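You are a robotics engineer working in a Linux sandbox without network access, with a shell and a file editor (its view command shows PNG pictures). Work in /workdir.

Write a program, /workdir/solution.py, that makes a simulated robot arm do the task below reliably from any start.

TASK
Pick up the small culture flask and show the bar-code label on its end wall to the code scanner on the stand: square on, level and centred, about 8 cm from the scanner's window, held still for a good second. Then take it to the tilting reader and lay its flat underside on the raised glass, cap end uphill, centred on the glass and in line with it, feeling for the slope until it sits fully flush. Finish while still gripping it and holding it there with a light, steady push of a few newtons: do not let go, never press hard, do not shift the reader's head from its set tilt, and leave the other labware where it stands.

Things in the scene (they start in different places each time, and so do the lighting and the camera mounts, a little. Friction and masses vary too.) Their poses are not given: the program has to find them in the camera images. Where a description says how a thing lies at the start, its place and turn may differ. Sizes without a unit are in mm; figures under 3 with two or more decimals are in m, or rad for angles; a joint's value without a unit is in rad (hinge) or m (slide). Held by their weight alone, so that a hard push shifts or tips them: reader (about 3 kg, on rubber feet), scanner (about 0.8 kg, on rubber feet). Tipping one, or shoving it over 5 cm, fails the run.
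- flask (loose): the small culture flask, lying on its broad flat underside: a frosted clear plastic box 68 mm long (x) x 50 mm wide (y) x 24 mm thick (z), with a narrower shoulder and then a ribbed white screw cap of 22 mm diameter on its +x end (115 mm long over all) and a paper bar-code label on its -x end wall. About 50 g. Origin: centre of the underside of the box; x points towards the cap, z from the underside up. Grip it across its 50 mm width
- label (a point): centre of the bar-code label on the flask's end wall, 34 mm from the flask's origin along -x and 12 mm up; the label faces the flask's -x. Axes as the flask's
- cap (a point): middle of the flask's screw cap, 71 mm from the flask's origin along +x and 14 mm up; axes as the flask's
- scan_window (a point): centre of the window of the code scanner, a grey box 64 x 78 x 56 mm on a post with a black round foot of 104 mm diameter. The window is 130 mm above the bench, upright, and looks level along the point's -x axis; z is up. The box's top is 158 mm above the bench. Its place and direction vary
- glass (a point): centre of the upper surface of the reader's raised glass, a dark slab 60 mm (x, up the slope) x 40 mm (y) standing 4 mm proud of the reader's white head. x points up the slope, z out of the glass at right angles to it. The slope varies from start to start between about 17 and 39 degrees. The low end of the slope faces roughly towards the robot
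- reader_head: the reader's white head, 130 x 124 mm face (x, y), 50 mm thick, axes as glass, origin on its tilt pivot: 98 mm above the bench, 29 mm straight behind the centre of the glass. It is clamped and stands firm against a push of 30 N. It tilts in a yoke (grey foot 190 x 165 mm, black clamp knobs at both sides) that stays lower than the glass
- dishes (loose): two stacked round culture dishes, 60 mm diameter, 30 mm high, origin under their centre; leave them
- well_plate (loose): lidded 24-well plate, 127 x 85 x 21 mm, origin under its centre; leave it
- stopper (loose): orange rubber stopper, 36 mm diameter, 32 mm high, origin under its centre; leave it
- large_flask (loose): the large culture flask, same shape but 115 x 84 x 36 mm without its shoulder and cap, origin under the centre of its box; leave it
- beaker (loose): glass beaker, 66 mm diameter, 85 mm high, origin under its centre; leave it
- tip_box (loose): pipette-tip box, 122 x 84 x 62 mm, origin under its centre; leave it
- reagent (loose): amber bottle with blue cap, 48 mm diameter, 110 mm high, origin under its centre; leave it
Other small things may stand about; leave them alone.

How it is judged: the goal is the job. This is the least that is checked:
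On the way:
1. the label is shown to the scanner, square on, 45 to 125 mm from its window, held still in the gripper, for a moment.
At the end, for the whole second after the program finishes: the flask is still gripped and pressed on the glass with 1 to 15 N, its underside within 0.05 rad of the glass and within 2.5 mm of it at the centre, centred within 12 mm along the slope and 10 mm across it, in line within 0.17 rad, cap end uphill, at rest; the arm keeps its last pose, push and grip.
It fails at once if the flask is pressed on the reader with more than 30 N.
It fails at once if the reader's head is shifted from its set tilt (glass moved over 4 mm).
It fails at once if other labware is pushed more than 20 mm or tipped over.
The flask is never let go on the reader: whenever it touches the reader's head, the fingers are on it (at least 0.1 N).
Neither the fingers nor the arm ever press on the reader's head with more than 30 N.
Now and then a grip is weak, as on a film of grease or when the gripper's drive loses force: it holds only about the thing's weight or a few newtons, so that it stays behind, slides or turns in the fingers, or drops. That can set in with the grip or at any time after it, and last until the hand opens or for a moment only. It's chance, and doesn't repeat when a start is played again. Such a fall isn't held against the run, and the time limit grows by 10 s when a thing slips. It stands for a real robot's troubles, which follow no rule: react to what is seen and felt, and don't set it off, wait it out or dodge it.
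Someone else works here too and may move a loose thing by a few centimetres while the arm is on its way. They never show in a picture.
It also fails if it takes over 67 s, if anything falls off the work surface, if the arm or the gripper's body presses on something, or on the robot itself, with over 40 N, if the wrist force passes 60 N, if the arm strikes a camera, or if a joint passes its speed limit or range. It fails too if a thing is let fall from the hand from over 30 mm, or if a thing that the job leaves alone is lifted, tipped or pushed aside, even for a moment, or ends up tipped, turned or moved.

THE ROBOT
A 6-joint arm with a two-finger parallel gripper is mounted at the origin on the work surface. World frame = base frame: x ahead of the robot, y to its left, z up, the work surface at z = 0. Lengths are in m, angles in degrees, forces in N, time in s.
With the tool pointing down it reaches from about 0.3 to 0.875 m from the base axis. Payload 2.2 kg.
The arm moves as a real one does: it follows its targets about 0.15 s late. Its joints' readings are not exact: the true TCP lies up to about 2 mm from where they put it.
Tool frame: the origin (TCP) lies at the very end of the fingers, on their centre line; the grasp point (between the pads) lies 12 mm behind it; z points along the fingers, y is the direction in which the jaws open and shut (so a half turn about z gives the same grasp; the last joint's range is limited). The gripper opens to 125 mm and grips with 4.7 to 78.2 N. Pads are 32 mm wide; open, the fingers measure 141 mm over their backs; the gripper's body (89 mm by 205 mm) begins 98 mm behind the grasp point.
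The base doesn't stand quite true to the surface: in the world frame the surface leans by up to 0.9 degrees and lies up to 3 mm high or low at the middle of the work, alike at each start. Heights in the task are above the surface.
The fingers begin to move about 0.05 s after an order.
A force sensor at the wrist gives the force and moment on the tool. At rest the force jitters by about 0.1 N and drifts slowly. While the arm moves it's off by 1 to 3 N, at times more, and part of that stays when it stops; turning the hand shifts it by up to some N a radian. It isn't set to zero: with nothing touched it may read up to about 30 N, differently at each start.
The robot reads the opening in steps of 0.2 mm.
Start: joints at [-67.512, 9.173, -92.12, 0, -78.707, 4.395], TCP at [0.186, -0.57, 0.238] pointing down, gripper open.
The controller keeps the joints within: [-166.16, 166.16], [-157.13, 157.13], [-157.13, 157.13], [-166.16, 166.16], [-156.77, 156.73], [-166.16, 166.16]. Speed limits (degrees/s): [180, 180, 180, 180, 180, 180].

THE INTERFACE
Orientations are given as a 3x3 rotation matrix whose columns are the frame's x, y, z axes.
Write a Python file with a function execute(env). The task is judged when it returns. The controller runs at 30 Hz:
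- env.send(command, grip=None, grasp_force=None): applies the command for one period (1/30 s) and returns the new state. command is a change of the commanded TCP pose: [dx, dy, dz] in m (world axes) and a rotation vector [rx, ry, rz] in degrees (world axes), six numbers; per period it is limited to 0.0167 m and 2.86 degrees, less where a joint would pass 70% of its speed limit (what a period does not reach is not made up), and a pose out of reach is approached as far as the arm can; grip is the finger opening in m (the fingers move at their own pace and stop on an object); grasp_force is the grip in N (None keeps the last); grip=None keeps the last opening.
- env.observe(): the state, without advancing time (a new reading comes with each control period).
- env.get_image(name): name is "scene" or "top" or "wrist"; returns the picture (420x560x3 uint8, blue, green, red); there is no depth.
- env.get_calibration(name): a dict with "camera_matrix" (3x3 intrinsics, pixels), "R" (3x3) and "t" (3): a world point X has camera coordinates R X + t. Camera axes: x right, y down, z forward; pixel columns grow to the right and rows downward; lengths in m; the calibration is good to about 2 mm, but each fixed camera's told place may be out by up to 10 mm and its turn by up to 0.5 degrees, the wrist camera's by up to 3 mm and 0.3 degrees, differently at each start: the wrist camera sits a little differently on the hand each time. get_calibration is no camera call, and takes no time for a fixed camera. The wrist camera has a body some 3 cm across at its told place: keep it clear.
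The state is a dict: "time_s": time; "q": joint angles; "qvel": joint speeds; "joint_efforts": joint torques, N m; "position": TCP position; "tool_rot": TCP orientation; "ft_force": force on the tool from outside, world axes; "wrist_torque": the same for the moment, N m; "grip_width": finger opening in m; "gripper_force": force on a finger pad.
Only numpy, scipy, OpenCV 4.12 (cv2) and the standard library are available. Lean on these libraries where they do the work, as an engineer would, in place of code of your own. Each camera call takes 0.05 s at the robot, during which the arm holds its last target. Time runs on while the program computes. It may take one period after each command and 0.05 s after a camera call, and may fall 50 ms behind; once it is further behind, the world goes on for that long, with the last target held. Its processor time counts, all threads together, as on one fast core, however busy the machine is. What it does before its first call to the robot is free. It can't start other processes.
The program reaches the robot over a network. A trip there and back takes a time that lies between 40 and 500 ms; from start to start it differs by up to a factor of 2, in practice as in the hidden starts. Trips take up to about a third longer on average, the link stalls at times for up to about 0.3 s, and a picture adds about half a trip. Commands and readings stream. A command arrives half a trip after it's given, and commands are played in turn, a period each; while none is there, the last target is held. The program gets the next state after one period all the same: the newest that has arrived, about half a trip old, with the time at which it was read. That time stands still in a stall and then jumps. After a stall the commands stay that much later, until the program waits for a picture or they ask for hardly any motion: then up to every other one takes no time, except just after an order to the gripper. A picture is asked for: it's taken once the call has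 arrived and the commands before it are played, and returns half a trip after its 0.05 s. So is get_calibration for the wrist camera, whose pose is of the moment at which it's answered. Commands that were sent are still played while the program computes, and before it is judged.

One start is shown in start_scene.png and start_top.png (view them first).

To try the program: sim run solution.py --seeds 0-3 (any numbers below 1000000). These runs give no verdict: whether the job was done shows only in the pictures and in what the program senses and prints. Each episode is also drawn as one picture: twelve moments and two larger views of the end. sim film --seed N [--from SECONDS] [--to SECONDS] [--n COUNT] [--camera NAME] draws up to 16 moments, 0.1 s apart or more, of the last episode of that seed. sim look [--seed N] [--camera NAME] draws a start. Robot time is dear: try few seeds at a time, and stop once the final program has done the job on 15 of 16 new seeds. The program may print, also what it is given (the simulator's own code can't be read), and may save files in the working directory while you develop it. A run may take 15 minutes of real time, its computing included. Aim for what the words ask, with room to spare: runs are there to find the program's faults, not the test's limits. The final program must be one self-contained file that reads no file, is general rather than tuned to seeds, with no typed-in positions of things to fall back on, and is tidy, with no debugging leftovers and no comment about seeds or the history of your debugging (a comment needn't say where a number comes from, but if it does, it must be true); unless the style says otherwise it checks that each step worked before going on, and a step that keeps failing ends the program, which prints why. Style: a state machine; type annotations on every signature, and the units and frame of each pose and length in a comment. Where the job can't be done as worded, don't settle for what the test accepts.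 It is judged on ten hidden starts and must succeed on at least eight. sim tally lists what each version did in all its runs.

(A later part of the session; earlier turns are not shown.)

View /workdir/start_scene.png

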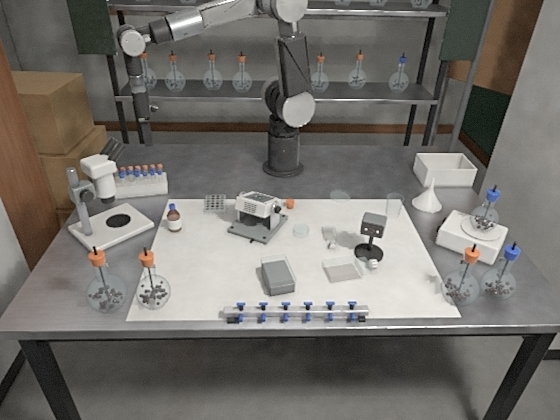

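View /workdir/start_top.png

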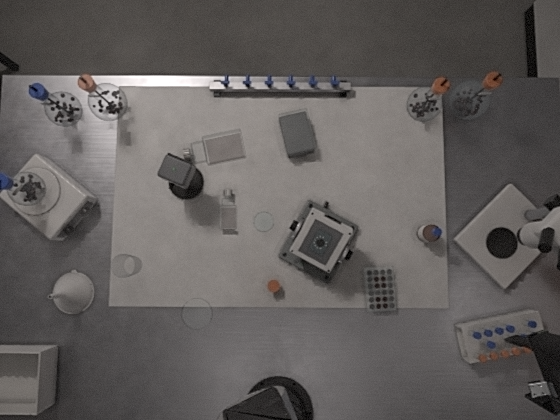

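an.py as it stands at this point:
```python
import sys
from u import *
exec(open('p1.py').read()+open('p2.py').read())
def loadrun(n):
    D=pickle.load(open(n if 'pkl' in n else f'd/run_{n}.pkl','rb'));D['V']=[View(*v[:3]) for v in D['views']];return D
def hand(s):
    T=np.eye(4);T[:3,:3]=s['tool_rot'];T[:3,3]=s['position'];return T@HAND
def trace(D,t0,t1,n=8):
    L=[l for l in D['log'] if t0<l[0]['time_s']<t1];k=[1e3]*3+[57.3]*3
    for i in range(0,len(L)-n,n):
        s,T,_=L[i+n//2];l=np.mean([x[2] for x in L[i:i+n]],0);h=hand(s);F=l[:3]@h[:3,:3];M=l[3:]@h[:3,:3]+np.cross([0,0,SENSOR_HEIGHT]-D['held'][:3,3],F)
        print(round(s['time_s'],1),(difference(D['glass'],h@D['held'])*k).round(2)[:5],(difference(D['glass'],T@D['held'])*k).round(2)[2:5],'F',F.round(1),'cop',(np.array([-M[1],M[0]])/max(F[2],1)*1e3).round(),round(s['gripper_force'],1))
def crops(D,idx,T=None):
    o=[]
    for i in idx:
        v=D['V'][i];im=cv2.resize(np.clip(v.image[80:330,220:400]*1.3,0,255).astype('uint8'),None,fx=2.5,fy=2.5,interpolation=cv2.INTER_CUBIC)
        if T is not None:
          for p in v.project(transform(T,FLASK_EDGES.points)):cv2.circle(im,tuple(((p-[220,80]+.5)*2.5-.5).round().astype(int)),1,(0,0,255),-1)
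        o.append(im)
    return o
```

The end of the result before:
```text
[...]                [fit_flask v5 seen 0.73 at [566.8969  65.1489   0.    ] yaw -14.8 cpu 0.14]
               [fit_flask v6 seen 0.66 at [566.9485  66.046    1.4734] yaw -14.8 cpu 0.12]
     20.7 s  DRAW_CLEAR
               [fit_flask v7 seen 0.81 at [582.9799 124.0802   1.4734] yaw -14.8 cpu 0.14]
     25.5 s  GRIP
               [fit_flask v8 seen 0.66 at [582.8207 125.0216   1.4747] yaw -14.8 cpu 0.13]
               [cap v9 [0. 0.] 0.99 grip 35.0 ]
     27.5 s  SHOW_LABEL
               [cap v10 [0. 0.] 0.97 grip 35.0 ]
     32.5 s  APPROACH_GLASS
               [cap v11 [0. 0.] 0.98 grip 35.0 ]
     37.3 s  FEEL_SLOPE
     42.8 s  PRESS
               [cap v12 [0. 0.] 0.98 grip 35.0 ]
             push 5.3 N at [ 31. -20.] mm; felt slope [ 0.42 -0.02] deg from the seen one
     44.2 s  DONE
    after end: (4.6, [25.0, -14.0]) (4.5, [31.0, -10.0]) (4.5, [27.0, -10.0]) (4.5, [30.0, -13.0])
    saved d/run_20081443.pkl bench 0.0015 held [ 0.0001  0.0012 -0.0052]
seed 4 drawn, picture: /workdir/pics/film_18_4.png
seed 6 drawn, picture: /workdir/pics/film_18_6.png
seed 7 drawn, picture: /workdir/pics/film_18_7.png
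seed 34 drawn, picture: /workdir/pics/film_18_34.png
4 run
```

```bash
cd /workdir; python3 - <<'E'
from an import *
for n,a,b in(('20088181',36.3,46),('20082672',35.8,42),('20085428',36.5,42),('20081443',41,44)):
    D=loadrun(n);trace(D,a,b,6);print()
E
```

View /workdir/pics/film_18_6.png

```text
36.4 [-0.02  0.2   0.71  0.   -0.  ] [ 0.66 -0.   -0.  ] F [-0.7 -0.2  3.7] cop [-16.  14.] 35.0
36.6 [ 0.03  0.2   0.68 -0.   -0.  ] [ 0.66 -0.   -0.  ] F [-1.2 -0.5  6.4] cop [-18.  16.] 35.0
36.8 [ 0.    0.21  0.68  0.   -0.  ] [0.62 0.07 0.07] F [-1.2 -0.4  6.3] cop [-21.  10.] 35.0
37.0 [0.02 0.21 0.61 0.04 0.03] [0.57 0.16 0.16] F [-1.4 -0.2  7.7] cop [-19.  12.] 35.0
37.2 [0.03 0.22 0.56 0.11 0.12] [0.52 0.25 0.25] F [-1.7 -0.5  9.1] cop [-13.  17.] 35.0
37.3 [0.04 0.19 0.55 0.13 0.14] [0.5 0.3 0.3] F [-1.8 -0.5  9.4] cop [-8. 17.] 35.0
37.6 [0.02 0.17 0.51 0.24 0.25] [0.49 0.37 0.23] F [-2.  -0.4  9.4] cop [-1. 13.] 35.0
37.8 [0.15 0.27 0.52 0.3  0.24] [0.46 0.48 0.23] F [-1.7 -0.5  6.6] cop [ 2. 14.] 35.0
38.0 [1.18 0.83 0.62 0.48 0.15] [0.42 0.56 0.23] F [-0.2 -0.1  0.8] cop [-2. 14.] 35.0
38.2 [0.5  0.4  0.57 0.56 0.19] [0.36 0.56 0.23] F [ 0.2 -0.1  0.8] cop [-23.  22.] 35.0
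38.4 [0.32 0.35 0.55 0.58 0.2 ] [0.3  0.56 0.23] F [ 0.4 -0.   1.1] cop [-49. -25.] 35.0
38.6 [0.31 0.37 0.56 0.59 0.2 ] [0.24 0.56 0.23] F [ 0.7 -0.2  1.9] cop [-55.  -0.] 35.0
38.8 [0.27 0.36 0.55 0.59 0.19] [0.18 0.56 0.23] F [ 0.8 -0.2  2.3] cop [-46.  -4.] 35.0
39.0 [0.25 0.38 0.54 0.59 0.19] [0.12 0.56 0.23] F [ 0.9 -0.2  2.7] cop [-45. -11.] 35.0
39.2 [0.26 0.36 0.53 0.6  0.19] [0.07 0.59 0.23] F [ 0.7 -0.2  3.5] cop [-42. -14.] 35.0
39.4 [0.31 0.36 0.52 0.61 0.2 ] [0.07 0.59 0.23] F [ 0.2 -0.1  5.4] cop [-24. -11.] 35.0
39.6 [0.32 0.35 0.49 0.61 0.2 ] [0.07 0.59 0.23] F [-0.  -0.1  8. ] cop [-20. -15.] 35.0
39.8 [0.26 0.34 0.47 0.61 0.2 ] [0.07 0.59 0.23] F [-0.1 -0.1  8.4] cop [-16. -18.] 35.0
40.0 [0.28 0.33 0.47 0.61 0.2 ] [1.3  0.59 0.23] F [-0.  -0.2  8.4] cop [-17. -15.] 35.0
40.2 [0.25 0.34 0.5  0.63 0.21] [1.37 0.59 0.23] F [ 0.7 -0.5  6.1] cop [-20. -11.] 35.0
40.4 [-0.61 -0.23  0.54  0.6   0.28] [1.37 0.59 0.23] F [0.5 0.2 1.5] cop [-50. -25.] 35.0
40.6 [-0.8  -0.8   0.67  0.54  0.3 ] [1.37 0.59 0.23] F [ 0.1  0.  -0.1] cop [-21. -25.] 35.0
40.8 [-0.73 -0.47  0.97  0.56  0.29] [1.37 0.59 0.23] F [ 0.1 -0.1  0. ] cop [-23.   5.] 35.0
41.0 [-0.81 -0.21  1.09  0.58  0.28] [1.37 0.59 0.23] F [0.1 0.  0. ] cop [-10. -25.] 35.0
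41.2 [-0.84 -0.16  1.11  0.58  0.28] [1.87 0.59 0.23] F [ 0.1 -0.   0. ] cop [-29. -14.] 35.0
41.4 [-0.7  -0.19  1.5   0.57  0.27] [1.99 0.59 0.23] F [ 0.2 -0.1 -0.1] cop [-47.   8.] 35.0
41.6 [-0.26  0.04  1.94  0.59  0.23] [1.92 0.59 0.23] F [ 0.1 -0.  -0. ] cop [ -5. -10.] 35.0
41.8 [-0.12  0.14  2.01  0.6   0.23] [1.54 0.59 0.23] F [ 0.1 -0.1 -0. ] cop [-27.  14.] 35.0
42.0 [0.02 0.2  2.07 0.6  0.22] [1.25 0.59 0.23] F [ 0.2 -0.1 -0.1] cop [-35.  18.] 35.0
42.2 [-0.34  0.08  1.71  0.57  0.25] [1.11 0.59 0.23] F [ 0.2 -0.2 -0. ] cop [-39.  37.] 35.0
42.4 [-0.29  0.42  1.42  0.6   0.24] [0.73 0.59 0.23] F [0.1 0.1 0.1] cop [-15. -35.] 35.0
42.6 [-0.43  0.66  1.    0.62  0.24] [0.34 0.59 0.23] F [0.3 0.  0.1] cop [-81. -27.] 35.0
42.8 [-0.32  0.32  0.54  0.6   0.24] [-0.04  0.59  0.23] F [0.  0.2 1.2] cop [-84. -58.] 35.0
43.0 [0.03 0.3  0.48 0.59 0.23] [0.42 0.59 0.23] F [-1.4 -0.   6.1] cop [-11. -19.] 35.0
43.2 [0.06 0.32 0.49 0.59 0.23] [0.42 0.59 0.23] F [-1.7 -0.1  7.6] cop [-11. -18.] 35.0
43.4 [0.05 0.3  0.48 0.59 0.23] [0.42 0.59 0.23] F [-1.8 -0.   7.6] cop [ -9. -21.] 35.0
43.6 [0.06 0.32 0.48 0.59 0.23] [1.01 0.59 0.23] F [-1.7  0.   7.7] cop [-11. -22.] 35.0
43.8 [0.09 0.32 0.5  0.6  0.22] [1.39 0.59 0.23] F [-1.2  0.   5.1] cop [-15. -25.] 35.0
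44.0 [0.74 0.42 0.98 0.65 0.15] [1.39 0.59 0.23] F [ 0.2  0.3 -0.1] cop [-36. -89.] 35.0
44.2 [0.59 0.02 1.28 0.61 0.19] [1.13 0.59 0.23] F [ 0.1  0.1 -0.1] cop [-23. -42.] 35.0
44.4 [ 0.55 -0.04  1.28  0.61  0.19] [0.86 0.59 0.23] F [-0.   0.1 -0.1] cop [ 14. -40.] 35.0
44.6 [0.44 0.11 1.31 0.61 0.2 ] [0.6  0.59 0.23] F [ 0.1  0.1 -0.1] cop [-20. -50.] 35.0
44.8 [0.25 0.13 1.15 0.6  0.21] [0.46 0.59 0.23] F [-0.1  0.2 -0.1] cop [ 24. -61.] 35.0
45.0 [-0.18 -0.01  0.74  0.57  0.26] [0.2  0.59 0.23] F [-0.1  0.1  0.1] cop [ 44. -48.] 35.0
45.2 [-0.18  0.3   0.53  0.6   0.25] [-0.07  0.59  0.23] F [-0.4 -0.1  2. ] cop [ -3. -37.] 35.0
45.4 [-0.16  0.29  0.49  0.57  0.25] [0.42 0.59 0.23] F [-1.5 -0.5  6.4] cop [ -2. -19.] 35.0
45.6 [-0.16  0.32  0.49  0.58  0.24] [0.42 0.59 0.23] F [-1.6 -0.6  7. ] cop [ -2. -17.] 35.0

35.9 [-0.05  0.16  0.75  0.01 -0.  ] [ 0.27 -0.    0.  ] F [-0.3 -0.1  0.7] cop [46. 15.] 34.9
36.1 [-0.    0.19  0.57  0.   -0.01] [ 0.55 -0.    0.  ] F [-1.7 -0.6  5.8] cop [35. 26.] 35.0
36.3 [-0.07  0.18  0.55  0.   -0.  ] [ 0.54  0.01 -0.01] F [-1.9 -0.7  6.7] cop [35. 23.] 35.0
36.5 [-0.01  0.19  0.57  0.   -0.01] [ 0.47  0.1  -0.1 ] F [-2.1 -0.8  6.9] cop [35. 23.] 35.0
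36.7 [ 0.93  0.71  0.54  0.09 -0.12] [ 0.39  0.19 -0.19] F [-1.4 -0.8  5. ] cop [27. 29.] 34.9
36.9 [ 1.25  1.01  0.54  0.25 -0.25] [ 0.32  0.23 -0.23] F [0.2 0.  1.3] cop [42. 17.] 34.9
37.1 [ 0.54  0.64  0.48  0.29 -0.27] [ 0.26  0.23 -0.23] F [0.6 0.1 1.6] cop [-3. 59.] 34.9
37.3 [ 0.46  0.58  0.47  0.29 -0.27] [ 0.2   0.23 -0.23] F [0.7 0.3 2. ] cop [12. 30.] 34.9
37.5 [ 0.43  0.56  0.45  0.29 -0.27] [ 0.14  0.23 -0.23] F [0.8 0.4 2.4] cop [19. 36.] 34.9
37.7 [ 0.44  0.58  0.45  0.3  -0.28] [ 0.08  0.23 -0.23] F [0.8 0.6 2.9] cop [21. 26.] 34.9
37.9 [ 0.42  0.56  0.43  0.3  -0.28] [-0.    0.28 -0.28] F [0.7 0.9 3.3] cop [21. 17.] 34.9
38.1 [ 0.44  0.55  0.33  0.32 -0.31] [-0.11  0.41 -0.41] F [0.3 0.8 6.5] cop [23. 18.] 34.9
38.3 [ 0.45  0.57  0.17  0.41 -0.43] [-0.18  0.54 -0.54] F [-0.2  0.2 12.7] cop [17. 20.] 35.0
38.5 [ 0.46  0.58  0.12  0.55 -0.57] [-0.21  0.69 -0.69] F [-0.2  0.1 13.2] cop [12. 20.] 35.0
38.7 [ 0.46  0.57  0.08  0.69 -0.71] [-0.2   0.84 -0.64] F [ 0.2  0.2 12.8] cop [-0. 19.] 35.0
38.9 [ 0.48  0.56  0.04  0.83 -0.71] [-0.19  0.99 -0.64] F [-0.4  0.5 12.5] cop [-1. 16.] 34.9
39.1 [ 0.44  0.57  0.02  0.98 -0.7 ] [-0.15  0.95 -0.64] F [-0.4  1.  11.9] cop [ 3. -2.] 35.0
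39.3 [ 0.43  0.55  0.03  1.06 -0.7 ] [-0.15  0.95 -0.64] F [-0.3  1.4 11.2] cop [  1. -15.] 35.0
39.5 [ 0.45  0.55  0.03  1.05 -0.7 ] [-0.15  0.95 -0.64] F [-0.3  1.4 11.3] cop [  1. -15.] 35.0
39.7 [ 0.47  0.54  0.03  1.05 -0.7 ] [-0.15  0.95 -0.64] F [-0.3  1.4 11.3] cop [  0. -16.] 35.0
39.9 [ 0.45  0.53  0.03  1.05 -0.7 ] [ 0.88  0.95 -0.64] F [-0.3  1.4 11.2] cop [  1. -15.] 35.0
40.1 [ 0.1  -0.48  0.08  0.96 -0.65] [ 0.93  0.95 -0.64] F [0.5 1.1 4.2] cop [-10. -11.] 34.9
40.3 [-0.82 -1.4   0.18  0.84 -0.56] [ 0.85  0.95 -0.64] F [ 0.2 -0.1  0.7] cop [-19.  32.] 34.9
40.5 [-0.92 -0.76  0.46  0.88 -0.57] [ 0.61  0.95 -0.64] F [ 0.  -0.1  0. ] cop [-36.   7.] 34.9
40.7 [-1.05 -0.66  0.47  0.88 -0.56] [ 0.37  0.95 -0.64] F [-0.  -0.1 -0. ] cop [-11.   2.] 34.9
40.9 [-0.95 -0.66  0.47  0.88 -0.58] [ 0.13  0.95 -0.64] F [ 0.   0.  -0.1] cop [-36. -27.] 34.9
41.1 [-0.73 -0.1   0.29  0.94 -0.6 ] [-0.11  0.95 -0.64] F [-0.1 -0.1 -0.3] cop [8. 4.] 34.9
41.3 [-0.36  0.42  0.13  0.97 -0.63] [-0.35  0.95 -0.64] F [-0.3 -0.2  1.1] cop [ 6. -2.] 34.9
41.5 [-0.34  0.43  0.05  0.95 -0.63] [-0.01  0.95 -0.64] F [-1.6 -0.9  6.3] cop [22. 12.] 35.0
41.7 [-0.36  0.42  0.04  0.95 -0.63] [-0.01  0.95 -0.64] F [-1.8 -1.2  7.4] cop [19. 14.] 35.0

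36.6 [-0.05  0.03  1.46  0.    0.  ] [ 1. -0.  0.] F [ 0. -0. -0.] cop [-1. 12.] 35.0
36.8 [-0.05  0.02  1.05  0.    0.01] [ 0.6 -0.   0. ] F [-0.1 -0.1  0. ] cop [17. 14.] 35.0
37.0 [-0.03  0.05  0.67  0.    0.  ] [ 0.2 -0.   0. ] F [-0.   0.   0.1] cop [  4. -14.] 35.0
37.2 [0.01 0.05 0.28 0.01 0.  ] [-0.2 -0.   0. ] F [ 0.1  0.  -0. ] cop [-18. -11.] 35.0
37.4 [0.05 0.04 0.   0.   0.  ] [-0.6 -0.   0. ] F [-0.5  0.   1.8] cop [37.  4.] 35.0
37.6 [ 0.07  0.06 -0.08 -0.01  0.01] [-0.12 -0.    0.  ] F [-1.8 -0.1  6.1] cop [30. 10.] 35.0
37.8 [ 0.08  0.04 -0.08 -0.01  0.01] [-0.14  0.03 -0.03] F [-2.  -0.1  6.8] cop [28. 12.] 35.0
38.0 [ 0.08  0.06 -0.12  0.   -0.  ] [-0.2   0.11 -0.11] F [-2.3 -0.3  8.9] cop [29. 14.] 35.0
38.2 [ 0.05  0.02 -0.19  0.06 -0.07] [-0.24  0.2  -0.2 ] F [-2.9  0.3 10.3] cop [29.  7.] 35.0
38.4 [ 0.21  0.03 -0.23  0.13 -0.18] [-0.22  0.06 -0.3 ] F [-2.6  0.7 10.1] cop [24.  7.] 35.0
38.6 [ 0.7  -0.23 -0.24  0.1  -0.31] [-0.23  0.06 -0.4 ] F [-2.6  1.6 10.1] cop [20.  8.] 35.0
38.8 [ 0.74 -0.23 -0.24  0.1  -0.4 ] [-0.18  0.06 -0.38] F [-2.5  2.1 10.2] cop [7. 7.] 35.0
39.0 [ 0.71 -0.26 -0.26  0.1  -0.46] [-0.18  0.06 -0.38] F [-2.3  2.1  9.8] cop [-1.  9.] 35.0
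39.2 [ 0.74 -0.23 -0.24  0.11 -0.46] [-0.18  0.06 -0.38] F [-2.2  2.2  9.8] cop [-3.  6.] 35.0
39.4 [ 0.74 -0.24 -0.24  0.11 -0.47] [-0.18  0.06 -0.38] F [-2.3  2.2  9.8] cop [-2.  6.] 35.0
39.6 [ 0.71 -0.25 -0.25  0.1  -0.46] [ 0.62  0.06 -0.38] F [-2.3  2.1  9.8] cop [-0.  7.] 35.0
39.8 [ 0.82 -0.42 -0.21  0.1  -0.49] [ 0.66  0.06 -0.38] F [-1.2  1.6  6.1] cop [-10.   8.] 35.0
40.0 [ 0.03 -0.92 -0.14  0.02 -0.4 ] [ 0.62  0.06 -0.38] F [0.4 0.1 1.1] cop [-78.   6.] 35.0
40.2 [-0.43 -0.62  0.09  0.01 -0.36] [ 0.38  0.06 -0.38] F [0.  0.2 0. ] cop [-14. -68.] 35.0
40.4 [-0.59 -0.3   0.1   0.04 -0.35] [ 0.14  0.06 -0.38] F [ 0.2  0.  -0.1] cop [-55.   2.] 35.0
40.6 [-0.6  -0.26  0.11  0.04 -0.34] [-0.1   0.06 -0.38] F [-0.   0.1 -0.2] cop [ -9. -37.] 35.0
40.8 [-0.6  -0.26  0.05  0.04 -0.34] [-0.34  0.06 -0.38] F [ 0.1  0.2 -0.1] cop [-25. -49.] 35.0
41.0 [-0.46 -0.16 -0.14  0.03 -0.32] [-0.58  0.06 -0.38] F [-0.1 -0.   0.9] cop [-21. -21.] 35.0
41.2 [-0.27 -0.02 -0.19  0.04 -0.33] [-0.27  0.06 -0.38] F [-1.3 -0.8  5.1] cop [14. 18.] 35.0
41.4 [-0.27 -0.02 -0.2   0.04 -0.33] [-0.27  0.06 -0.38] F [-1.7 -1.   6. ] cop [15. 18.] 35.0
41.6 [ 0.11  0.25 -0.2   0.07 -0.39] [-0.27  0.06 -0.38] F [-1.3 -0.9  5.2] cop [13. 19.] 35.0

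41.1 [ 0.28 -0.06  0.32  0.03  0.1 ] [-0.39 -0.    0.  ] F [0.1 0.1 0. ] cop [-38. -14.] 35.0
41.3 [ 0.34 -0.03  0.06  0.03  0.1 ] [-0.01 -0.    0.  ] F [-0.5 -0.1  2.7] cop [14. 11.] 35.0
41.5 [ 0.34 -0.02 -0.02  0.01  0.11] [-0.01 -0.    0.  ] F [-2.2 -0.5  8. ] cop [24. 15.] 35.0
41.7 [ 0.36 -0.02 -0.01  0.02  0.11] [-0.05  0.05 -0.05] F [-2.3 -0.5  8.5] cop [24. 13.] 35.0
41.9 [ 0.46 -0.01  0.01  0.03  0.09] [-0.11  0.14 -0.14] F [-1.7 -0.4  7.2] cop [20. 14.] 35.0
42.1 [ 0.47  0.01 -0.01  0.11 -0.  ] [-0.16  0.23 -0.23] F [-0.3 -0.6  5. ] cop [ 9. 17.] 35.0
42.3 [ 0.45  0.01 -0.04  0.22 -0.11] [-0.15  0.33 -0.02] F [ 0.3 -0.4  3.7] cop [-6. 15.] 35.0
42.5 [ 0.48 -0.   -0.08  0.34 -0.05] [-0.17  0.44 -0.02] F [0.5 0.5 5.7] cop [13. 11.] 35.0
42.7 [ 0.45 -0.03 -0.11  0.42  0.03] [-0.19  0.55 -0.02] F [1.1 0.7 6.3] cop [23. -2.] 35.0
42.9 [ 0.43 -0.03 -0.08  0.52  0.06] [-0.19  0.42 -0.02] F [1.  0.8 5.7] cop [ 27. -21.] 35.0
43.1 [ 0.37 -0.06 -0.08  0.52  0.06] [-0.19  0.42 -0.02] F [0.8 0.7 5.6] cop [ 27. -20.] 35.0
43.3 [ 0.37 -0.06 -0.08  0.51  0.06] [-0.19  0.42 -0.02] F [0.5 1.1 5.8] cop [ 25. -23.] 35.0
43.8 [ 0.38 -0.14 -0.08  0.45  0.07] [-0.19  0.42 -0.02] F [0.2 1.5 5.5] cop [ 33. -25.] 35.0
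```

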